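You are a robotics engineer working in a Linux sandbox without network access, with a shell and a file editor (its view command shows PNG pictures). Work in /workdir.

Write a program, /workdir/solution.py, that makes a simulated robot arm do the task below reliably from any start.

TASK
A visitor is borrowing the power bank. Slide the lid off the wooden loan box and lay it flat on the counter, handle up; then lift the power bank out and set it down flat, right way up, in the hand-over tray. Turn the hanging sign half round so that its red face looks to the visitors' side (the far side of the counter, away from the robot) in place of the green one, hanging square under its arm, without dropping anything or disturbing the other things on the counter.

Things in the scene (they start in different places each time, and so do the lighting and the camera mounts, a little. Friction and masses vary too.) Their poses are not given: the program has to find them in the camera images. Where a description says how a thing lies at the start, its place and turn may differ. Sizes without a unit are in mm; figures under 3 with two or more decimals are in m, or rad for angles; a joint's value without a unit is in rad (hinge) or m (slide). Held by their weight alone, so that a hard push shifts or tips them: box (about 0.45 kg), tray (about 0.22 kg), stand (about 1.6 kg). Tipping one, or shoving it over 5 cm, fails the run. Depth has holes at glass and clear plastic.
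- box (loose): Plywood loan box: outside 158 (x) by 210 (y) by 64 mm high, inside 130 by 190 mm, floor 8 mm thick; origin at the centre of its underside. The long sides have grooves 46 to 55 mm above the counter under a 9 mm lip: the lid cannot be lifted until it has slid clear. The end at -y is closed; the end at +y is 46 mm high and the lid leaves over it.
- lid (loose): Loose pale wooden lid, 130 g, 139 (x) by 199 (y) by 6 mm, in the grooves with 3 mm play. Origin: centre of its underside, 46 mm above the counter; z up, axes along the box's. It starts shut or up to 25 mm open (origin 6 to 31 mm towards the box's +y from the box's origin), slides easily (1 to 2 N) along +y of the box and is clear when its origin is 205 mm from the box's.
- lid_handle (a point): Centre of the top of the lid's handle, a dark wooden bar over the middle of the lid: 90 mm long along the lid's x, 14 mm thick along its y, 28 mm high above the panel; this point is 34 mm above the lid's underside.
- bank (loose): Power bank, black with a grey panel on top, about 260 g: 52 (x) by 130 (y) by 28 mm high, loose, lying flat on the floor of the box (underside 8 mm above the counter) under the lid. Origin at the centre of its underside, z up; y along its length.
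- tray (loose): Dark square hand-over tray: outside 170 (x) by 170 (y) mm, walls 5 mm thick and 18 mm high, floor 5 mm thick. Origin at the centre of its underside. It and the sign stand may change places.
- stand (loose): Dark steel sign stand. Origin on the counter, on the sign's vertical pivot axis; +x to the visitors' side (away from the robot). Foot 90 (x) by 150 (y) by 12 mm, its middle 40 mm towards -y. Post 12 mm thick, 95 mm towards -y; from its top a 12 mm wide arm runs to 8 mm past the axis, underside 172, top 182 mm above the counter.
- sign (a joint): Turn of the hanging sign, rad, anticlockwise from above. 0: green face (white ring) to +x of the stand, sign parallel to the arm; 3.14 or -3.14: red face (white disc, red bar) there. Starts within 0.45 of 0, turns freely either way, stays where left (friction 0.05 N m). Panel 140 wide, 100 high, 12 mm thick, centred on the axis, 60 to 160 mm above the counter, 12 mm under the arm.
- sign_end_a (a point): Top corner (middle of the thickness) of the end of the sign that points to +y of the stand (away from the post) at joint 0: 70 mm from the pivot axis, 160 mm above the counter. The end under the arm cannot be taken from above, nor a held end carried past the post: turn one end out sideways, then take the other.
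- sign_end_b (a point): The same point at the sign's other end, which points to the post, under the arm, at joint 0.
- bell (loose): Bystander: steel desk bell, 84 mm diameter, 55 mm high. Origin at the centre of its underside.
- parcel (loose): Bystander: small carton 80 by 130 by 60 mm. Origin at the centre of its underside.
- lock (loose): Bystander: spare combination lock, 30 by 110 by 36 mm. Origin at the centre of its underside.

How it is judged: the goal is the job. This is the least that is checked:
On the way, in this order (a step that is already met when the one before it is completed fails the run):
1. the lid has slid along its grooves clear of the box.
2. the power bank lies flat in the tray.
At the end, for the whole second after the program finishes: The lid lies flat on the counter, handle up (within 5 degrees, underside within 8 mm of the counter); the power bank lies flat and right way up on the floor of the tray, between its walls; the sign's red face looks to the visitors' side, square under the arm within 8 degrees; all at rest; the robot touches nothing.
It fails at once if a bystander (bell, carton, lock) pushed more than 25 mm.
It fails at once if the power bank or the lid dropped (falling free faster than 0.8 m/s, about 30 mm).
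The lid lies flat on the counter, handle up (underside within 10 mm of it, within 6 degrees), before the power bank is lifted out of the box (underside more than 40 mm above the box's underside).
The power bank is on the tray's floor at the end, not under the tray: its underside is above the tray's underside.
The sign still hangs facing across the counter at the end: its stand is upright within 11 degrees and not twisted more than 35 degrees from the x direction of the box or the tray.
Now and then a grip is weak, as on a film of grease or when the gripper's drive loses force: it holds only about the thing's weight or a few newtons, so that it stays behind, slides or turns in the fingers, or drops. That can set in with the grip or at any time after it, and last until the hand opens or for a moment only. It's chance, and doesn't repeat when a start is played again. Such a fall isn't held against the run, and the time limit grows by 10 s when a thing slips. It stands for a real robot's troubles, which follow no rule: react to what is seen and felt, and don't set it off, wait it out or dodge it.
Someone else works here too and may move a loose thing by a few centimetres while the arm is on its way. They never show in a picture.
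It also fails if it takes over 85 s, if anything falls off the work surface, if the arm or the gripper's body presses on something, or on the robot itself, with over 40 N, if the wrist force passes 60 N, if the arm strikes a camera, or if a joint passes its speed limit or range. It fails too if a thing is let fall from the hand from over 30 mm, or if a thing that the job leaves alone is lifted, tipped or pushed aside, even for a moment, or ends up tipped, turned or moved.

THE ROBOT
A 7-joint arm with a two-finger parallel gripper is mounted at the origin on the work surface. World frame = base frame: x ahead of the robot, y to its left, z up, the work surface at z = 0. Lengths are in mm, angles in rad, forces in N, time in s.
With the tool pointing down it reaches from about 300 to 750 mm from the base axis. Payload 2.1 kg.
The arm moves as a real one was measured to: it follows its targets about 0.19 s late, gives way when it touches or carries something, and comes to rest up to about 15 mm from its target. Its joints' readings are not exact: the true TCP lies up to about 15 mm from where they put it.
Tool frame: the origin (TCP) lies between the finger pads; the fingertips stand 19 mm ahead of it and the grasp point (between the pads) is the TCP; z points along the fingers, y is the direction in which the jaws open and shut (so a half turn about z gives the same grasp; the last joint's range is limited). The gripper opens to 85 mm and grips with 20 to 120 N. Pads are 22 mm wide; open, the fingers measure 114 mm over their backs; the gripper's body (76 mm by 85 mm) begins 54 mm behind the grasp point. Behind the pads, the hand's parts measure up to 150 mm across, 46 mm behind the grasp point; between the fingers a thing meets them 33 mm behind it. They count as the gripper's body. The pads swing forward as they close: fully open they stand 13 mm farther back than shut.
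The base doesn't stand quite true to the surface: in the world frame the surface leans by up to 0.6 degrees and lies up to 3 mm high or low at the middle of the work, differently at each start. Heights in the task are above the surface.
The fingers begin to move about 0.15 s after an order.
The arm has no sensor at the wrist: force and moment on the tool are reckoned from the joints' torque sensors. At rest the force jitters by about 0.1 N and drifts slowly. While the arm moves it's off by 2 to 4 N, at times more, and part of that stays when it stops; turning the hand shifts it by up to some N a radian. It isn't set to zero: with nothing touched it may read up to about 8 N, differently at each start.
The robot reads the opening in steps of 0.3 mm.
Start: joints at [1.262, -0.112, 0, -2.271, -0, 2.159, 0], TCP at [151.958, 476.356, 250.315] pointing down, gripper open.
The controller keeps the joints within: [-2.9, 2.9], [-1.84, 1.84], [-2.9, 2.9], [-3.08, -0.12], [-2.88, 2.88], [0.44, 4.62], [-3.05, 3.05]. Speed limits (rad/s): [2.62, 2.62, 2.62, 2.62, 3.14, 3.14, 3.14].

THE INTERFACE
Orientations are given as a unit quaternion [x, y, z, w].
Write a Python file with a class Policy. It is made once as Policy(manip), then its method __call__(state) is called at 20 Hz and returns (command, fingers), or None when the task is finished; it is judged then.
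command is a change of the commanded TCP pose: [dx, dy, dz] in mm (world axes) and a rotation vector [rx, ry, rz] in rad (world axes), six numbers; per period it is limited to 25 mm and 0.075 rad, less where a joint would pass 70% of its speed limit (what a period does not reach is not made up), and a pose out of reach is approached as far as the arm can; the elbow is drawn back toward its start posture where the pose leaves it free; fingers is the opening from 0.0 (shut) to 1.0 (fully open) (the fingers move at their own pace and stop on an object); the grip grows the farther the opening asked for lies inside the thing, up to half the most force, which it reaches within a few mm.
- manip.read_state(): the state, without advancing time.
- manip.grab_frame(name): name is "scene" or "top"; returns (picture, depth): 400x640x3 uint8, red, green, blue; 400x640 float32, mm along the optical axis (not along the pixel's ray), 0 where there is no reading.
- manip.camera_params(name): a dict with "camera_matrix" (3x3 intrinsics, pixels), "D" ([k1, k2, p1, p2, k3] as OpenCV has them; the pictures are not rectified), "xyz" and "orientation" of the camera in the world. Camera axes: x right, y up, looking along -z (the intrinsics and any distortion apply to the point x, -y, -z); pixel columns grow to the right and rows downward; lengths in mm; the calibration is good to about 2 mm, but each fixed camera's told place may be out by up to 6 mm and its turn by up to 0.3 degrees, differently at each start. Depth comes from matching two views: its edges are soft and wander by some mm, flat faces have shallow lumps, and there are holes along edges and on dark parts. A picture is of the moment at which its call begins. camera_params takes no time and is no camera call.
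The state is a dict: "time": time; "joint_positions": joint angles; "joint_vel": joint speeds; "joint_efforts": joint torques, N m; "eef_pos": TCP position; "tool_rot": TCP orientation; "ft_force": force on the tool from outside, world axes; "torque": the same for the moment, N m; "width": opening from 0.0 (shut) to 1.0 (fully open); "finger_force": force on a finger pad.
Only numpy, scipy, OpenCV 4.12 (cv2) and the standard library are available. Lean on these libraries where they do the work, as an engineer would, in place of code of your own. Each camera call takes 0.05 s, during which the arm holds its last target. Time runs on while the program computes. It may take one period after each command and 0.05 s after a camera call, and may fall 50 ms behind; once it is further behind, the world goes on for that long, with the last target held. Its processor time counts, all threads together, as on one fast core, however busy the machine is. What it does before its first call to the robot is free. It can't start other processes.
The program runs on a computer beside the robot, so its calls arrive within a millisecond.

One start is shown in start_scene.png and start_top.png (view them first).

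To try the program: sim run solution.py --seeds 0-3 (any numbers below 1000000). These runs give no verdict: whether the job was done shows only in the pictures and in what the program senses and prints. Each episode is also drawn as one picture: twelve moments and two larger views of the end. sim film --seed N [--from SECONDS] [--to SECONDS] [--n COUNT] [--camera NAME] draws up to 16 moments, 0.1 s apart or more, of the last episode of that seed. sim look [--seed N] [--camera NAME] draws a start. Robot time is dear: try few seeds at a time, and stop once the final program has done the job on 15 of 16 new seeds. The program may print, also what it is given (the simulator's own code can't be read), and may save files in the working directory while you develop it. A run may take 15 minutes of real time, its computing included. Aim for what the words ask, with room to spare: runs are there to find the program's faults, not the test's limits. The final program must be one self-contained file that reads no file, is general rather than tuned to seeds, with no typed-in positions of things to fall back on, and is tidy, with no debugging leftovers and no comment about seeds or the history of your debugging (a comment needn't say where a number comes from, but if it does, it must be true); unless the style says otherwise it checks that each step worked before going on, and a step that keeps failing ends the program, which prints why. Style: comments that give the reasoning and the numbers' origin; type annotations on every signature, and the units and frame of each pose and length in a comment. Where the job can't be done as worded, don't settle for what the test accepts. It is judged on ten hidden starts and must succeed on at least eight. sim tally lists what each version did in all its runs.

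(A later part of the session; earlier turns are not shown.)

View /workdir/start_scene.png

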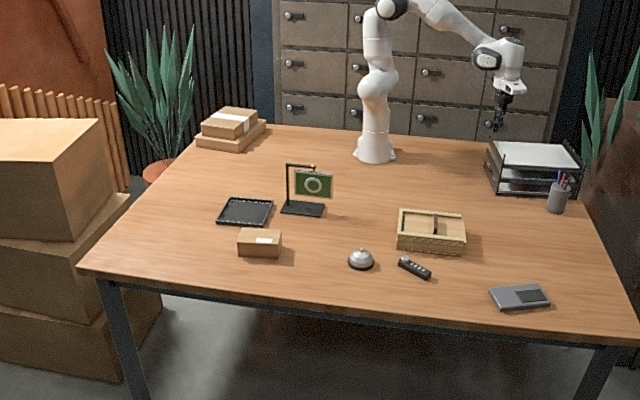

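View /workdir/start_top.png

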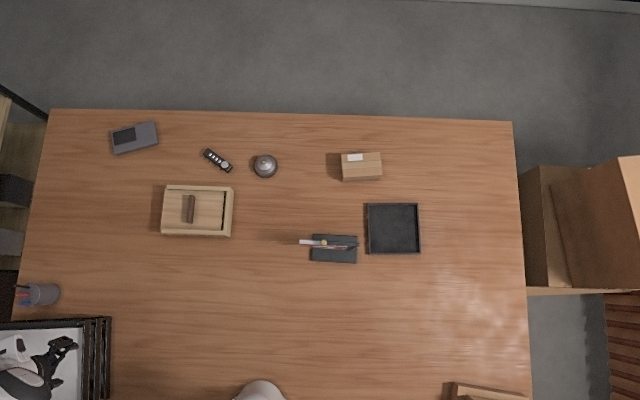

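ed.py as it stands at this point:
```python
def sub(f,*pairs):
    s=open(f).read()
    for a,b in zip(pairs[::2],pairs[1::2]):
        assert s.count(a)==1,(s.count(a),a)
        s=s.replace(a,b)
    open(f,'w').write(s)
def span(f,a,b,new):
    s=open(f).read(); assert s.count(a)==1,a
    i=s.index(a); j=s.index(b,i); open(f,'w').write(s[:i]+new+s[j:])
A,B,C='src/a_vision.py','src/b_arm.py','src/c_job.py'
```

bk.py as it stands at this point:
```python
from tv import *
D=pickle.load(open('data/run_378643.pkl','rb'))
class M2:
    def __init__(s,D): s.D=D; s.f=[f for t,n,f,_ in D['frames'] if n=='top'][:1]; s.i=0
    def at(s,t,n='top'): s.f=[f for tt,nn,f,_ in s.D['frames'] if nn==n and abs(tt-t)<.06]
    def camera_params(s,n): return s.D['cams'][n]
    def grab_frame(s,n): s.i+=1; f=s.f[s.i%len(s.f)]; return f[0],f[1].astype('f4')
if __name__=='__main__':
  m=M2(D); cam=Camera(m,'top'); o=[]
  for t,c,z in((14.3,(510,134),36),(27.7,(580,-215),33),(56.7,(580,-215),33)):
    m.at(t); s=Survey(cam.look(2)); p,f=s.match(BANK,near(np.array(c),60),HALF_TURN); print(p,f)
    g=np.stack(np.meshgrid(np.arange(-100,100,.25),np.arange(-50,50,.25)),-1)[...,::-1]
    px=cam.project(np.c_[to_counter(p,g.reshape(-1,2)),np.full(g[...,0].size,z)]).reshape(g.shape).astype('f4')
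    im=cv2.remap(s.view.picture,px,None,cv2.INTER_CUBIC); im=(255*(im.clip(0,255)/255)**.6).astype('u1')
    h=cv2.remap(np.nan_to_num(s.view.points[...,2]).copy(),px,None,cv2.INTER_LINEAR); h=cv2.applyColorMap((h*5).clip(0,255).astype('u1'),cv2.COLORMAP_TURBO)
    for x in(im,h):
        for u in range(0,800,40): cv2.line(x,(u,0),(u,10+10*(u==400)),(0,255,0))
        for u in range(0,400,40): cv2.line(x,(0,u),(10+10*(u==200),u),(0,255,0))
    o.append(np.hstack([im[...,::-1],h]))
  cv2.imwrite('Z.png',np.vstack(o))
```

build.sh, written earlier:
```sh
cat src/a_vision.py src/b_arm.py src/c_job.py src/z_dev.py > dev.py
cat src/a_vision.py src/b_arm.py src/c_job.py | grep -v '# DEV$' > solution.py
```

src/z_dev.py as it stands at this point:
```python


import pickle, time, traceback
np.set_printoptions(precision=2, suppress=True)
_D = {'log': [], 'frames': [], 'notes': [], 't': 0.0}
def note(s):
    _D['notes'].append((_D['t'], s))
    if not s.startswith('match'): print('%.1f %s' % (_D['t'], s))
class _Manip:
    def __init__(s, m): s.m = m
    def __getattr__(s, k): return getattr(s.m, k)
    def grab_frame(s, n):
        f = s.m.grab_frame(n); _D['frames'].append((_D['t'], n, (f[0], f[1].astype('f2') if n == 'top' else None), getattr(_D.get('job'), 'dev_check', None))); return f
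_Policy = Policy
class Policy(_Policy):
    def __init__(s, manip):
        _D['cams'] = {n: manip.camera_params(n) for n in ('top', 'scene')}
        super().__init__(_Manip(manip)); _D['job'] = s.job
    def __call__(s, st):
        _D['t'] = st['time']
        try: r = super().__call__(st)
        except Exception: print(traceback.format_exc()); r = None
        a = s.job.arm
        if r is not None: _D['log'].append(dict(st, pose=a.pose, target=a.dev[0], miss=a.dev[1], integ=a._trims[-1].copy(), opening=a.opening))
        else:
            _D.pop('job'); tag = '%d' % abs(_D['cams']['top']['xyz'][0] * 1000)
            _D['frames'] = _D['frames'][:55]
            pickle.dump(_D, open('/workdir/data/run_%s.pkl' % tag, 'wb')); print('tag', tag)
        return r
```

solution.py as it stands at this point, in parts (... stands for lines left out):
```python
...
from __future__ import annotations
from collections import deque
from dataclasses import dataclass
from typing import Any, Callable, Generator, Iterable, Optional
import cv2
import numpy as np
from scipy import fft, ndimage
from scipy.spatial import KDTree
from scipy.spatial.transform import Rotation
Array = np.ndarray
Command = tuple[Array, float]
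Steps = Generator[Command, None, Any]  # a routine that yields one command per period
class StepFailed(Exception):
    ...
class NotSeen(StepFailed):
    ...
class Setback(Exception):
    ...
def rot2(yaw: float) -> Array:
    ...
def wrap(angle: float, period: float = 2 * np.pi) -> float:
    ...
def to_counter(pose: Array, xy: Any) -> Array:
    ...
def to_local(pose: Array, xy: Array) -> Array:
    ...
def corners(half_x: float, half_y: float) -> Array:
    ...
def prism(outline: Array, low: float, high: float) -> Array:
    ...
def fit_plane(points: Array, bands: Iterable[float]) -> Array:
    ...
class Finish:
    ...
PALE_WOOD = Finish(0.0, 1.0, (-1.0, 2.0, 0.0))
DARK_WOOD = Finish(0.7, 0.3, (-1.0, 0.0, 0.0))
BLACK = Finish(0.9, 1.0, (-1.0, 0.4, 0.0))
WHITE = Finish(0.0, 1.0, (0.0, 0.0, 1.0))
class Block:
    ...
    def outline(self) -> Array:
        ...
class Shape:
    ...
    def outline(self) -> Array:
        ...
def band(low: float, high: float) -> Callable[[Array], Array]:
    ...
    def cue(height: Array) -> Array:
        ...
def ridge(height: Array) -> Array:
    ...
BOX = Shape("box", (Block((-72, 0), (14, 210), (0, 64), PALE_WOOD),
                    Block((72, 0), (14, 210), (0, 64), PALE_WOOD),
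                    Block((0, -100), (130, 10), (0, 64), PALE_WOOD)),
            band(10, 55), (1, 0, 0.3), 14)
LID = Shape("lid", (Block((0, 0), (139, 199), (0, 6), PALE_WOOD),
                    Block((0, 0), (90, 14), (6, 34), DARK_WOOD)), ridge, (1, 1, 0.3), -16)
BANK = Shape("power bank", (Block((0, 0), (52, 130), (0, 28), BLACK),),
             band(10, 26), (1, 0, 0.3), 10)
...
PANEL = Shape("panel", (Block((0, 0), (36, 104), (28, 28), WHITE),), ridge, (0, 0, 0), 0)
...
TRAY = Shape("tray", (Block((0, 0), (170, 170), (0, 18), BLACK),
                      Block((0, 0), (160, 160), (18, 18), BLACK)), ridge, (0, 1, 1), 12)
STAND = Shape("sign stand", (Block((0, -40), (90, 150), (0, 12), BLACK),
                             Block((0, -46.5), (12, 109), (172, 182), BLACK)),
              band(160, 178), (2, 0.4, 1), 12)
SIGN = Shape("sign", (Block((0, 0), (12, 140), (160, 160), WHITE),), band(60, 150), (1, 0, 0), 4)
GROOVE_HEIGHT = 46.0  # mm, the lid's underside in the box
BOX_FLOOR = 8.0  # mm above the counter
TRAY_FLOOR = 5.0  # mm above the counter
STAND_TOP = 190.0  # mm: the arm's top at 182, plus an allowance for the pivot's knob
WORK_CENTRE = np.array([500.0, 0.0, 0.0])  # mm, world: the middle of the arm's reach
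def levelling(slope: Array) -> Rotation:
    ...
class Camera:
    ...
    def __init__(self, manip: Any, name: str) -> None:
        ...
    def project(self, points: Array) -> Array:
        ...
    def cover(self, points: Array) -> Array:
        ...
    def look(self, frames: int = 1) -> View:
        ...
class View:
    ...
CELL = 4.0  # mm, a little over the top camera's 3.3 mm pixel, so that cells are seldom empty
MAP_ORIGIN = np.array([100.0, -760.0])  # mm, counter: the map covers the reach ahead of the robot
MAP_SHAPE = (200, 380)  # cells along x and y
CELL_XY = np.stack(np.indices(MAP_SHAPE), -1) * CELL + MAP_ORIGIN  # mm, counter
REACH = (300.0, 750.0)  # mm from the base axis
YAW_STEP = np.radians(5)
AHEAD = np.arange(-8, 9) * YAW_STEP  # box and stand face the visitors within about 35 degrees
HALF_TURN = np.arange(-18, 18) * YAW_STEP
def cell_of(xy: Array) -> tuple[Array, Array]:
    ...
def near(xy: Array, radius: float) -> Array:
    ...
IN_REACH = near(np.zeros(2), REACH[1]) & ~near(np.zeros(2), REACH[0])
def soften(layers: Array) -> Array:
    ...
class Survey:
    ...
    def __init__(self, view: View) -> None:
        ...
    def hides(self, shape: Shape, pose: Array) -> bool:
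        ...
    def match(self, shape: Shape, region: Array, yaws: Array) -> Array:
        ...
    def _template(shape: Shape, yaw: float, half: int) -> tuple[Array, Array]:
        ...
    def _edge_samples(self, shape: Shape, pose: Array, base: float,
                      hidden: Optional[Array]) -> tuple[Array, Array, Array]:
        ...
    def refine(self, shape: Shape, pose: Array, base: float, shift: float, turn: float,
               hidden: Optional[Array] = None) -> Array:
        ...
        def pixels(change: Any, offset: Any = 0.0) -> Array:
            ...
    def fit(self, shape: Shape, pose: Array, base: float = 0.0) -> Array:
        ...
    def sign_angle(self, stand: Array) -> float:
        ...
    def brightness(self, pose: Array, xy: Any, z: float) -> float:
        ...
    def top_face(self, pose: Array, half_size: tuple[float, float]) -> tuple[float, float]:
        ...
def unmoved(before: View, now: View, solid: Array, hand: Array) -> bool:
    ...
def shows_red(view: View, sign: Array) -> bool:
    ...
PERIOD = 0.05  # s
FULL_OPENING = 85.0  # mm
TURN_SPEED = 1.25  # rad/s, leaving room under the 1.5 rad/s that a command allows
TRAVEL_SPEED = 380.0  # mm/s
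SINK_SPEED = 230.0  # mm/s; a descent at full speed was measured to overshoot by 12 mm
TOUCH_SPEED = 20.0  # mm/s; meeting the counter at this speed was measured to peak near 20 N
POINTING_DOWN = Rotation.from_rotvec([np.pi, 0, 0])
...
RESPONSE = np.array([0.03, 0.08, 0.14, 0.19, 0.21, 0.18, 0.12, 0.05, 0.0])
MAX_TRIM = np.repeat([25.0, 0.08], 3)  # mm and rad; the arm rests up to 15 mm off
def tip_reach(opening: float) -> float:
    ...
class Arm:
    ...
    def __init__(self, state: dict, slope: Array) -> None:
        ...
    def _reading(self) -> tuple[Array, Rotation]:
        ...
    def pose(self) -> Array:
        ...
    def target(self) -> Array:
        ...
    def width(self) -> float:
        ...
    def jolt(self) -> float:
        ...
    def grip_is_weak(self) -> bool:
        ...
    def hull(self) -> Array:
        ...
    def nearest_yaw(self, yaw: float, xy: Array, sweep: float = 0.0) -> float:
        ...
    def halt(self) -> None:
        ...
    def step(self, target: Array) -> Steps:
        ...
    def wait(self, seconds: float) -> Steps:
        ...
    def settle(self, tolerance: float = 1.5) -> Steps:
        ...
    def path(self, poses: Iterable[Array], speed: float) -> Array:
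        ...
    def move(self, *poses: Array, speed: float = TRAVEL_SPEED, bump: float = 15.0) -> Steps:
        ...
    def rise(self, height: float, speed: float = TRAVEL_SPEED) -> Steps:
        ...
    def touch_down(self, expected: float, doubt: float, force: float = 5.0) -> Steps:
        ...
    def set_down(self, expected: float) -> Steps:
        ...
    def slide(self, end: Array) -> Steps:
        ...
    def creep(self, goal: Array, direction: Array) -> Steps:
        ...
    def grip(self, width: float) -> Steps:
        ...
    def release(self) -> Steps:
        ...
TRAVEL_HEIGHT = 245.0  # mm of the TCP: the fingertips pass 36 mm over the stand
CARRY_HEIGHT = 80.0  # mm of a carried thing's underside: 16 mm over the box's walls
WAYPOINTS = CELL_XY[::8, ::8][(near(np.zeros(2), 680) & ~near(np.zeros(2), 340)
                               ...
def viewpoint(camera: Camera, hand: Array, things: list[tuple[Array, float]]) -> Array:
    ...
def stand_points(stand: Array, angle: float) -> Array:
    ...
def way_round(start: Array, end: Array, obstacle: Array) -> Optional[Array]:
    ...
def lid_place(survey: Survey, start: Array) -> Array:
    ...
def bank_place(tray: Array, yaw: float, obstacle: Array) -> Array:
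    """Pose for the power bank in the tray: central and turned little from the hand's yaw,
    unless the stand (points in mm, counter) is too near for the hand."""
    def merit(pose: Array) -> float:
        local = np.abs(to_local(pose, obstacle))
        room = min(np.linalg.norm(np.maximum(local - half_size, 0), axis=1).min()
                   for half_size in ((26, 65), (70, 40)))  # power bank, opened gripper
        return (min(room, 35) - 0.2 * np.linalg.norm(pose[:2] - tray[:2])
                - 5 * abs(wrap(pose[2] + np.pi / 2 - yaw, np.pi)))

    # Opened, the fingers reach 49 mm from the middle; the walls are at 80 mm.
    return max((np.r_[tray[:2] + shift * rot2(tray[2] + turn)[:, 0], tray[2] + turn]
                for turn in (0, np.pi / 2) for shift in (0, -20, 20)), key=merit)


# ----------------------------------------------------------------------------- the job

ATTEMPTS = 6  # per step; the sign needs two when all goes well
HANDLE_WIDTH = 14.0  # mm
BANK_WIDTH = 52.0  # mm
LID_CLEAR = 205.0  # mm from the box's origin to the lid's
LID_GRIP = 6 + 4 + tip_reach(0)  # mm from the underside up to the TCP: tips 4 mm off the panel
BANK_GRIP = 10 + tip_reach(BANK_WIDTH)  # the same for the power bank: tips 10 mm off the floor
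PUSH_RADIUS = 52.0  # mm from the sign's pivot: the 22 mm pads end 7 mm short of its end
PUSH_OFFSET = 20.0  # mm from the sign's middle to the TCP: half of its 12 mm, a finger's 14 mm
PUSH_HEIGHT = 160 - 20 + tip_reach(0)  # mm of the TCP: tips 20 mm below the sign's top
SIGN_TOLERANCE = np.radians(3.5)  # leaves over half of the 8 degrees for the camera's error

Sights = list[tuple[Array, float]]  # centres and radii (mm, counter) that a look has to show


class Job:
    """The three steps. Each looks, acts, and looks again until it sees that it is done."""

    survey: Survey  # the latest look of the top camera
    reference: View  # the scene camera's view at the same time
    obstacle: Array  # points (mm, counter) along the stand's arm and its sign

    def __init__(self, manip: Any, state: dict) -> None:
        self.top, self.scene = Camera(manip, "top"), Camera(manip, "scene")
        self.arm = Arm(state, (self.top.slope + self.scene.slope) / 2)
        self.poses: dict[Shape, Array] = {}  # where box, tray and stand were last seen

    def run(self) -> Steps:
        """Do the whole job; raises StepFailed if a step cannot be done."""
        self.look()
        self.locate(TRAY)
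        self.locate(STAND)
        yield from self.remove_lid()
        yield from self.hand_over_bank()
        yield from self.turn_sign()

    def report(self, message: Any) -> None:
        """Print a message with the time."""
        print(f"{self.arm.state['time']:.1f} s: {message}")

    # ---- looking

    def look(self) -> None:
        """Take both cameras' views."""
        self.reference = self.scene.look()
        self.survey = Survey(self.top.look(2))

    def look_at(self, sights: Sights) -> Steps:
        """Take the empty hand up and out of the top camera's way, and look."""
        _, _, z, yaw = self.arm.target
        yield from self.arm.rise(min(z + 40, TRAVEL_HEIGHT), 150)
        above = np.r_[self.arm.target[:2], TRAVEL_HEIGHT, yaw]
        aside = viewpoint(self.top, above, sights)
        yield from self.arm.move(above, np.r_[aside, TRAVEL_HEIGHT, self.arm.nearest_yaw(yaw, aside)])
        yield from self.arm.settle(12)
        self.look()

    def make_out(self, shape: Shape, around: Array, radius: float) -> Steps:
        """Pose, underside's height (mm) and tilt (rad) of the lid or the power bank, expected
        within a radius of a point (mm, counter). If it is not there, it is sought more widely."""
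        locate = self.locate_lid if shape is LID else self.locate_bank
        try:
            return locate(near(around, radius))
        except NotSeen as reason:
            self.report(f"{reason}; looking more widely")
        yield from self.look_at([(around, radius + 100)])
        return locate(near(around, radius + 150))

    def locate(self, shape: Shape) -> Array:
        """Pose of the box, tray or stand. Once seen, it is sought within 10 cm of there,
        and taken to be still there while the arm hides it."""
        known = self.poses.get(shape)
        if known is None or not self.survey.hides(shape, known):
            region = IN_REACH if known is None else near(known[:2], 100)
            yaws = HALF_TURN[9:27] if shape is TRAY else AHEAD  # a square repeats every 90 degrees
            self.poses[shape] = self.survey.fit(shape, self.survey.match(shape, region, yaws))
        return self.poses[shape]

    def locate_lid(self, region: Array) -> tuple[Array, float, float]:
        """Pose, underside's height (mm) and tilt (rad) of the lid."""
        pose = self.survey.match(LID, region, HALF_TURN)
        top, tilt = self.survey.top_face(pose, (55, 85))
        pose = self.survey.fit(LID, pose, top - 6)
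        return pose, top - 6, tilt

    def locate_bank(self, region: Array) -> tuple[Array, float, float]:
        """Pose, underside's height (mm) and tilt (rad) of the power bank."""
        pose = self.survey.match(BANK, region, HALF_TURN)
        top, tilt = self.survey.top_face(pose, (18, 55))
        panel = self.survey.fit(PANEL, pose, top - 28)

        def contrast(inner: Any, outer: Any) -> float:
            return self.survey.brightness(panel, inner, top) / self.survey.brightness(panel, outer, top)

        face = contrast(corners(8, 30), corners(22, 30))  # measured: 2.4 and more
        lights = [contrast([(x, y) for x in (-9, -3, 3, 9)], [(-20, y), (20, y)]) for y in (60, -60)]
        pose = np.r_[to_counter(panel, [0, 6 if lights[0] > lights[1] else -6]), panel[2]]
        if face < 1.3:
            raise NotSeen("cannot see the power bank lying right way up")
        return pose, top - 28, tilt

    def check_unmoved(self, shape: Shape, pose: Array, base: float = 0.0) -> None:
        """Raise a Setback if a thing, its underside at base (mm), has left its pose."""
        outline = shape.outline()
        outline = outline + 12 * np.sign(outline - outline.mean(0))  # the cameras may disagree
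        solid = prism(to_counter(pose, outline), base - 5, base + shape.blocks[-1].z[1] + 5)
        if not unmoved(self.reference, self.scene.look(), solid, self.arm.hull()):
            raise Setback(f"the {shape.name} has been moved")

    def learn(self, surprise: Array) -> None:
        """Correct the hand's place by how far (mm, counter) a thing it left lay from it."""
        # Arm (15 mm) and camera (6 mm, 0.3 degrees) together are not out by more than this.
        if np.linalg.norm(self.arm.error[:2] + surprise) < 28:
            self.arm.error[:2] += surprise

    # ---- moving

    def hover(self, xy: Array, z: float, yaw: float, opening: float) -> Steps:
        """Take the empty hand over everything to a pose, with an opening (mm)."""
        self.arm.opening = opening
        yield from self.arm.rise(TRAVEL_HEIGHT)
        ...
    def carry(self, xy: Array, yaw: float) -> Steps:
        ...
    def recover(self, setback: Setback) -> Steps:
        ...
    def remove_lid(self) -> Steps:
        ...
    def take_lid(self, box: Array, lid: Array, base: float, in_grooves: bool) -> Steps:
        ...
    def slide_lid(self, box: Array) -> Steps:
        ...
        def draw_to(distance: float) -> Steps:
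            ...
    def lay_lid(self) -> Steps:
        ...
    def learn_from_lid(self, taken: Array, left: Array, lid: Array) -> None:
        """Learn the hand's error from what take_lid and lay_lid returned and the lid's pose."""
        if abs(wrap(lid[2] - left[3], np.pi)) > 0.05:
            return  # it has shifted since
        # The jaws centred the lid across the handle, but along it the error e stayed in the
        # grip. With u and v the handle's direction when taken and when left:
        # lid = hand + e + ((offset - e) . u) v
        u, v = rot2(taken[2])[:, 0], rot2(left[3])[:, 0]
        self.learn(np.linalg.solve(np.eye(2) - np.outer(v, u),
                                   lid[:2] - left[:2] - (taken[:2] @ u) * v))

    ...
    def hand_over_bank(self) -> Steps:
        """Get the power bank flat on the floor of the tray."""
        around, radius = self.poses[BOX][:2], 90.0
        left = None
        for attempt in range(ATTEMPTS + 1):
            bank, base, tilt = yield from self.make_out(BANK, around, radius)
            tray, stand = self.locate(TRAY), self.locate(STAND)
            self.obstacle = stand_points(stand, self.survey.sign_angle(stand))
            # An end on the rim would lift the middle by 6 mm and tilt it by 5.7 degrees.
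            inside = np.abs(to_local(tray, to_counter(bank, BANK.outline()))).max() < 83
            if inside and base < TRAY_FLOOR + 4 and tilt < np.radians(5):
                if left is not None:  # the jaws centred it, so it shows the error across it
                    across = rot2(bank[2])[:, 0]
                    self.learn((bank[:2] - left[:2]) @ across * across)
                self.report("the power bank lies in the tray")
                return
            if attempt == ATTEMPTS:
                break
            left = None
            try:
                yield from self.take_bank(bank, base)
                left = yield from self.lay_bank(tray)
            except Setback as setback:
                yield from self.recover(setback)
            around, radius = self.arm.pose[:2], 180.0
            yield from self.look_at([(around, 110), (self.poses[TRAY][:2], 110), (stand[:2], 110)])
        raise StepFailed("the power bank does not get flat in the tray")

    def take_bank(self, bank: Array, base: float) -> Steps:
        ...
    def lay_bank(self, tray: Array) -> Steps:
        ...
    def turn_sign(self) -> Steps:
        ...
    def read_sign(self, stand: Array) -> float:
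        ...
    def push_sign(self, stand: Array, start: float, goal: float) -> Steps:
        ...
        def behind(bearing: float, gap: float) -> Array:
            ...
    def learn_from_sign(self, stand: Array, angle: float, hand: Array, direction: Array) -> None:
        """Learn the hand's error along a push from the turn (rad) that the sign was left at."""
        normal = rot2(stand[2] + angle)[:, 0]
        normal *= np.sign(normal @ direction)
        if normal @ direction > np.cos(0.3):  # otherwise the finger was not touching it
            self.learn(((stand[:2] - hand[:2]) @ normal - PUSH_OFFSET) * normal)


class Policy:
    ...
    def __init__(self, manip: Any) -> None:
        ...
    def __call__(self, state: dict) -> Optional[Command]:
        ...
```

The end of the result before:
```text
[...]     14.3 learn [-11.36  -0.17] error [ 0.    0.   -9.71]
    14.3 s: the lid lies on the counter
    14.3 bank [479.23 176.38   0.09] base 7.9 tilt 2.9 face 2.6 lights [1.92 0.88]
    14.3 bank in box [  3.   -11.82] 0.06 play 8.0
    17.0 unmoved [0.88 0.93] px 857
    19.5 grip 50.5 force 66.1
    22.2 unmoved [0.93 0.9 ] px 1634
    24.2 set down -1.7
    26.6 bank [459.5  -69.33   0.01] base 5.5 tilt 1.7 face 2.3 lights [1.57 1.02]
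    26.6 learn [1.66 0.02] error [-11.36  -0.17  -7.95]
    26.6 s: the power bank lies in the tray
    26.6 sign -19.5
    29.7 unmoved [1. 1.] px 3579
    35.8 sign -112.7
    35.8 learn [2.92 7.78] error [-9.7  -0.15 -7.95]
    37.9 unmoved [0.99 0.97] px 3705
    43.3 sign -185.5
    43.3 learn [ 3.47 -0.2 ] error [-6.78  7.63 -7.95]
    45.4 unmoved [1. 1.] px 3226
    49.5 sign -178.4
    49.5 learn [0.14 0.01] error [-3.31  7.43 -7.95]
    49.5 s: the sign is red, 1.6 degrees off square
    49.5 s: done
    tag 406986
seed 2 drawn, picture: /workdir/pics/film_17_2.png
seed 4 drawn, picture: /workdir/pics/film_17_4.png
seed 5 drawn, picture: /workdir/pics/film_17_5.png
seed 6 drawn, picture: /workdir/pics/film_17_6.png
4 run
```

```bash
cd /workdir; python3 - <<'E'
from ed import *
span(C,"    def learn(self","    # ---- moving",'''    def learn(self, place: Array, directions: Array, surprise: Array) -> None:
        """Correct the hand's error, as a Kalman filter does, by how far a thing that it left
        at a place (mm, counter) lay from it: surprise (mm) along each row of directions."""
        note(f"learn {surprise @ directions} error {self.arm.error}")  # DEV
        # Arm (15 mm) and camera (6 mm, 0.3 degrees) together are not out by more than this.
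        if np.linalg.norm(directions @ self.arm.error[:2] + surprise) > 28:
            return
        # The error was measured to change by about 0.6 % of the way between two places;
        # 1.5 mm is for the changed posture at the same place, and 1 mm for the camera's fit.
        drift = np.hypot(1.5, 0.006 * np.linalg.norm(place - self.learned_at))
        doubt = self.doubt + drift ** 2 * np.eye(2)
        gain = doubt @ directions.T @ np.linalg.inv(directions @ doubt @ directions.T
                                                    + np.eye(len(directions)))
        self.arm.error[:2] += gain @ surprise
        self.doubt, self.learned_at = doubt - gain @ directions @ doubt, place

''')
sub(C,"were last seen\n","were last seen\n        self.doubt = 10.0 ** 2 * np.eye(2)  # mm^2: covariance of the hand's sideways error\n        self.learned_at = WORK_CENTRE[:2]  # mm, counter: where that error was last seen\n",
'''        self.learn(np.linalg.solve(np.eye(2) - np.outer(v, u),
                                   lid[:2] - left[:2] - (taken[:2] @ u) * v))''','''        error = np.linalg.solve(np.eye(2) - np.outer(v, u), lid[:2] - left[:2] - (taken[:2] @ u) * v)
        self.learn(lid[:2], np.eye(2), error)''',
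'''                    across = rot2(bank[2])[:, 0]
                    self.learn((bank[:2] - left[:2]) @ across * across)''','''                    across = rot2(bank[2]).T[:1]
                    self.learn(bank[:2], across, across @ (bank[:2] - left[:2]))''',
"self.learn(((stand[:2] - hand[:2]) @ normal - PUSH_OFFSET) * normal)","self.learn(stand[:2], normal[None], normal[None] @ (stand[:2] - hand[:2]) - PUSH_OFFSET)",
"PUSH_OFFSET = 20.0  # mm from the sign's middle to the TCP: half of its 12 mm, a finger's 14 mm","PUSH_OFFSET = 20.5  # mm from the sign's middle to the TCP: half of its 12 mm, a finger's 14.5")
sub('src/z_dev.py',"        a = s.job.arm\n","        a = s.job.arm\n        w = bool(a.held_width and a.grip_is_weak)\n        if w != _D.get('w', False): note('WEAK %s z %.0f' % (w, a.pose[2]))\n        _D['w'] = w\n")
E
sh build.sh
cat > fin.py <<'E'
from bk import *
o=[]
for tag in sys.argv[1:]:
    D=pickle.load(open('data/run_%s.pkl'%tag,'rb')); m=M2(D); cam=Camera(m,'top')
    m.at(max(t for t,n,_,_ in D['frames'] if n=='top')); s=Survey(cam.look(2))
    st=s.fit(STAND,s.match(STAND,IN_REACH,AHEAD)); a=s.sign_angle(st)
    g=np.stack(np.meshgrid(np.arange(-115,85,.25),np.arange(-30,30,.25)),-1)[...,::-1]
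    z=np.where(g[...,1]>9,160,182).ravel()
    px=cam.project(np.c_[to_counter(st,g.reshape(-1,2)),z]).reshape(g.shape).astype('f4')
    im=cv2.remap(s.view.picture,px,None,cv2.INTER_CUBIC); im=(255*(im.clip(0,255)/255)**.7).astype('u1')[...,::-1].copy()
    for v in(96,144):
        for u in range(0,800,20): cv2.line(im,(u,v),(u+4,v),(0,255,0))
    cv2.putText(im,'%s %.1f'%(tag,np.degrees(a)),(5,25),0,.8,(0,255,255),2); o.append(im)
if len(o)%2:o.append(o[0]*0)
cv2.imwrite('Z.png',np.vstack([np.hstack(o[i:i+2]) for i in range(0,len(o),2)]))
E
python3 fin.py 378643 371363 372845 370129 369414 371107 406986
cat > r.sh <<'E'
sim run ${2:-dev.py} --seeds $1 > last.txt; grep -v -E '^    [0-9.]+ (tray|sign stand|box \[|bank place|lid place|grip|s: the lid lies|s: the power bank lies|s: done)|drawn|printed:' last.txt | sed 's/peaks (.*limit)//'; ls pics | tail -1
E
sh r.sh 7-12
```

View /workdir/Z.png

```text
seed 7: ran (54.12 s, 0.97 s of it while the program computed)
  : {'wrist_N': 11.12, 'joint_speed': 0.37}
    0.2 lid [466.13 251.53  -0.02] base 45.2 tilt 1.1
    3.4 unmoved [0.99 0.98] px 1761
    4.9 touch lid 8.1
    9.3 box after slide [-5.3   2.1  -0.01]
    12.5 set down 4.3
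    14.7 lid [443.63 540.43   1.54] base -0.4 tilt 1.3
    14.7 learn [-10.64  -1.27] error [ 0.    0.   -8.12]
    14.7 bank [476.54 223.69  -0.06] base 6.6 tilt 0.6 face 2.8 lights [1.99 1.01]
    14.7 bank in box [ 5.24 -0.95] -0.04 play 6.9
    18.2 unmoved [1.   0.99] px 874
    25.4 unmoved [0.97 0.96] px 1497
    27.2 set down 1.9
    29.8 bank [ 450.96 -403.65    0.08] base 3.4 tilt 2.3 face 3.1 lights [1.91 0.97]
    29.8 learn [9.35 0.74] error [-10.55  -1.26 -10.35]
    29.8 sign -17.2
    33.1 unmoved [0.99 0.99] px 3875
    39.0 sign -114.7
    39.0 learn [0.92 6.92] error [ -1.45  -0.54 -10.35]
    41.2 unmoved [0.99 0.97] px 3936
    46.4 sign -175.7
    46.4 learn [-4.74 -1.85] error [ -1.76   6.37 -10.35]
    48.5 unmoved [0.99 0.99] px 3933
    52.5 sign -179.6
    52.5 learn [0.66 0.2 ] error [ -6.52   6.18 -10.35]
    52.5 s: the sign is red, 0.4 degrees off square
    tag 351894
seed 8: ran (53.42 s, 1.27 s of it while the program computed)
  : {'wrist_N': 6.9, 'joint_speed': 0.38}; upsets: ['tray was moved 16 mm at 26.9 s']
    0.2 lid [577.87 272.7    0.17] base 45.2 tilt 0.5
    3.9 unmoved [0.98 0.94] px 1959
    5.5 touch lid 7.6
    10.0 box after slide [-7.77  1.53 -0.01]
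    13.1 set down 4.0
    15.3 lid [438.57 539.3   -1.41] base -0.4 tilt 1.1
    15.3 learn [-5.72 -0.38] error [ 0.    0.   -7.61]
    15.3 bank [554.16 254.41   0.14] base 7.8 tilt 2.6 face 3.3 lights [2.19 0.7 ]
    15.3 bank in box [-5.66 -0.41] -0.03 play 6.7
    18.6 unmoved [0.97 0.98] px 928
    28.2 unmoved [-0.01  0.3 ] px 1507
    28.2 s: the tray has been moved; looking again
    31.3 unmoved [0.85 0.93] px 1489
    33.3 set down -2.4
    35.7 bank [ 470.57 -429.13    0.02] base 3.1 tilt 2.8 face 3.0 lights [1.3  1.35]
    35.7 learn [4.38 0.1 ] error [-5.67 -0.38 -5.64]
    35.7 sign -18.1
    38.3 unmoved [0.98 0.94] px 3234
    44.5 sign -117.8
    44.5 learn [1.58 4.33] error [-1.4  -0.28 -5.64]
    46.7 unmoved [1. 1.] px 3304
    51.8 sign -178.9
    51.8 learn [-3.28 -0.53] error [-1.25  4.44 -5.64]
    51.8 s: the sign is red, 1.1 degrees off square
    tag 397245
seed 9: ran (56.73 s, 0.97 s of it while the program computed)
  : {'wrist_N': 8.8, 'joint_speed': 0.37}; upsets: ['tray was moved 22 mm at 23.4 s']
    0.3 lid [613.6   21.1    0.17] base 45.8 tilt 0.3
    4.4 unmoved [0.93 0.91] px 1938
    6.0 touch lid 6.7
    10.3 box after slide [-2.77  1.13  0.03]
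    13.6 set down 2.1
    15.8 lid [583.43 295.1   -1.42] base -0.1 tilt 0.3
    15.8 learn [0.53 5.52] error [ 0.   0.  -6.7]
    15.8 bank [615.91  -7.62   0.13] base 7.7 tilt 0.3 face 3.2 lights [2.08 0.9 ]
    15.8 bank in box [-7.64 -2.49] -0.07 play 6.0
    19.1 unmoved [0.89 0.96] px 931
    25.0 unmoved [ 0.07 -0.29] px 1489
    25.0 s: the tray has been moved; looking again
    27.7 unmoved [0.87 0.91] px 1450
    29.7 set down -1.7
    32.1 bank [ 403.74 -249.34    0.04] base 4.1 tilt 0.2 face 3.2 lights [2.22 0.67]
    32.1 learn [1.7  0.06] error [ 0.53  5.47 -5.03]
    32.1 sign 14.2
    34.7 unmoved [0.98 0.97] px 3610
    41.5 sign -113.8
    41.5 learn [2.9  5.91] error [ 2.12  5.53 -5.03]
    43.5 unmoved [0.99 0.99] px 3647
    48.9 sign -185.3
    48.9 learn [ 1.72 -0.22] error [ 2.74 12.12 -5.03]
    51.0 unmoved [0.98 0.97] px 3150
    55.2 sign -182.1
    55.2 learn [ 1.35 -0.09] error [ 4.2  11.56 -5.03]
    55.2 s: the sign is red, 2.1 degrees off square
    tag 379790
seed 10: ran (55.94 s, 0.89 s of it while the program computed)
  : {'wrist_N': 6.36, 'joint_speed': 0.38}
    0.2 lid [653.33 165.6   -0.05] base 45.0 tilt 0.8
    4.0 unmoved [0.96 0.96] px 2081
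    5.3 touch lid 10.4
    9.8 box after slide [-7.5  4.  -0. ]
    13.0 set down 2.7
    15.2 lid [535.57 454.9    1.5 ] base -0.1 tilt 0.7
    15.2 learn [-5.85  4.02] error [  0.     0.   -10.39]
    15.2 bank [630.41 172.21  -0.08] base 8.3 tilt 2.8 face 2.2 lights [1.67 0.95]
    15.2 bank in box [-1.85 14.03] -0.02 play 8.6
    18.6 unmoved [0.89 0.92] px 956
    27.9 unmoved [0.92 0.96] px 1600
    29.7 set down 1.3
    32.2 bank [ 519.01 -445.61    0.06] base 3.8 tilt 2.4 face 3.4 lights [1.63 0.87]
    32.2 learn [4.31 0.28] error [ -5.8    3.98 -12.21]
    32.2 sign 18.9
    34.6 unmoved [0.98 0.97] px 3381
    41.3 sign -119.6
    41.3 learn [0.73 1.37] error [ -1.62   4.26 -12.21]
    43.5 unmoved [0.99 0.98] px 3360
    48.4 sign -176.4
    48.4 learn [-3.21 -0.28] error [ -1.56   5.93 -12.21]
    50.4 unmoved [0.98 0.97] px 3319
    54.3 sign -179.7
    54.3 learn [-0.86 -0.03] error [ -4.52   6.95 -12.21]
    54.3 s: the sign is red, 0.3 degrees off square
    tag 406373
seed 11: ran (53.28 s, 0.97 s of it while the program computed)
  : {'wrist_N': 11.85, 'joint_speed': 0.44}
    0.1 lid [476.47 233.33  -0.09] base 46.2 tilt 1.1
    3.4 unmoved [0.96 0.97] px 1748
    5.0 touch lid 2.6
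    6.5 WEAK True z 76
    7.0 WEAK False z 76
    9.4 box after slide [-1.2   2.03 -0.  ]
    12.5 set down 5.1
    14.7 lid [459.   533.23   1.47] base 0.1 tilt 1.0
    14.7 learn [-16.     2.12] error [ 0.    0.   -2.62]
    14.7 bank [489.93 208.48  -0.09] base 7.4 tilt 5.3 face 3.0 lights [2.3  1.07]
    14.7 bank in box [7.36 3.29] 0.00 play 6.0
    17.3 unmoved [0.94 0.96] px 871
    24.6 unmoved [0.95 0.87] px 1674
    26.4 set down 4.7
    28.8 bank [ 545.32 -457.3     0.01] base 4.9 tilt 3.0 face 2.3 lights [2.04 1.43]
    28.8 learn [8.21 0.07] error [-15.86   2.1   -7.54]
    28.8 sign -15.7
    32.1 unmoved [0.98 0.93] px 3891
    38.3 sign -117.3
    38.3 learn [2.29 3.23] error [-7.86  2.16 -7.54]
    40.5 unmoved [0.99 0.97] px 4124
    45.6 sign -174.4
    45.6 learn [-5.25  0.27] error [-7.43  6.57 -7.54]
    47.7 unmoved [1. 1.] px 4080
    51.8 sign -180.1
    51.8 learn [-0.51  0.08] error [-12.03   9.    -7.54]
    51.8 s: the sign is red, 0.1 degrees off square
    tag 362959
seed 12: ran (53.99 s, 0.94 s of it while the program computed)
  : {'wrist_N': 9.16, 'joint_speed': 0.41}
    0.2 lid [457.33  73.4   -0.04] base 45.5 tilt 0.5
    3.8 unmoved [0.99 0.99] px 1616
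    5.4 touch lid 5.4
    9.9 box after slide [-5.33  2.67 -0.01]
    13.2 set down 2.5
    15.4 lid [475.1 356.    1.5] base -0.6 tilt 0.4
    15.4 learn [-4.21  5.53] error [ 0.   0.  -5.4]
    15.4 bank [467.65  74.56  -0.05] base 7.0 tilt 0.1 face 3.7 lights [1.79 0.94]
    15.4 bank in box [ 5.71 11.08] 0.01 play 6.6
    19.2 unmoved [0.98 0.99] px 797
    26.0 unmoved [0.91 0.9 ] px 1798
    27.8 set down 2.6
    30.2 bank [ 601.1  -250.44   -0.05] base 5.0 tilt 2.2 face 3.8 lights [2.2 1. ]
    30.2 learn [-0.28  0.01] error [-4.17  5.48 -8.13]
    30.2 sign 22.8
    32.7 unmoved [0.99 0.99] px 3198
    39.6 sign -113.2
    39.6 learn [3.59 7.75] error [-4.44  5.49 -8.13]
    41.9 unmoved [0.87 0.92] px 3189
    47.2 sign -185.2
    47.2 learn [ 0.31 -0.03] error [-3.26 13.87 -8.13]
    48.4 unmoved [1.   0.99] px 2861
    52.5 sign -180.3
    52.5 learn [ 0.56 -0.01] error [-2.99 13.78 -8.13]
    52.5 s: the sign is red, 0.3 degrees off square
    tag 372282
6 run
film_9_1.png
```

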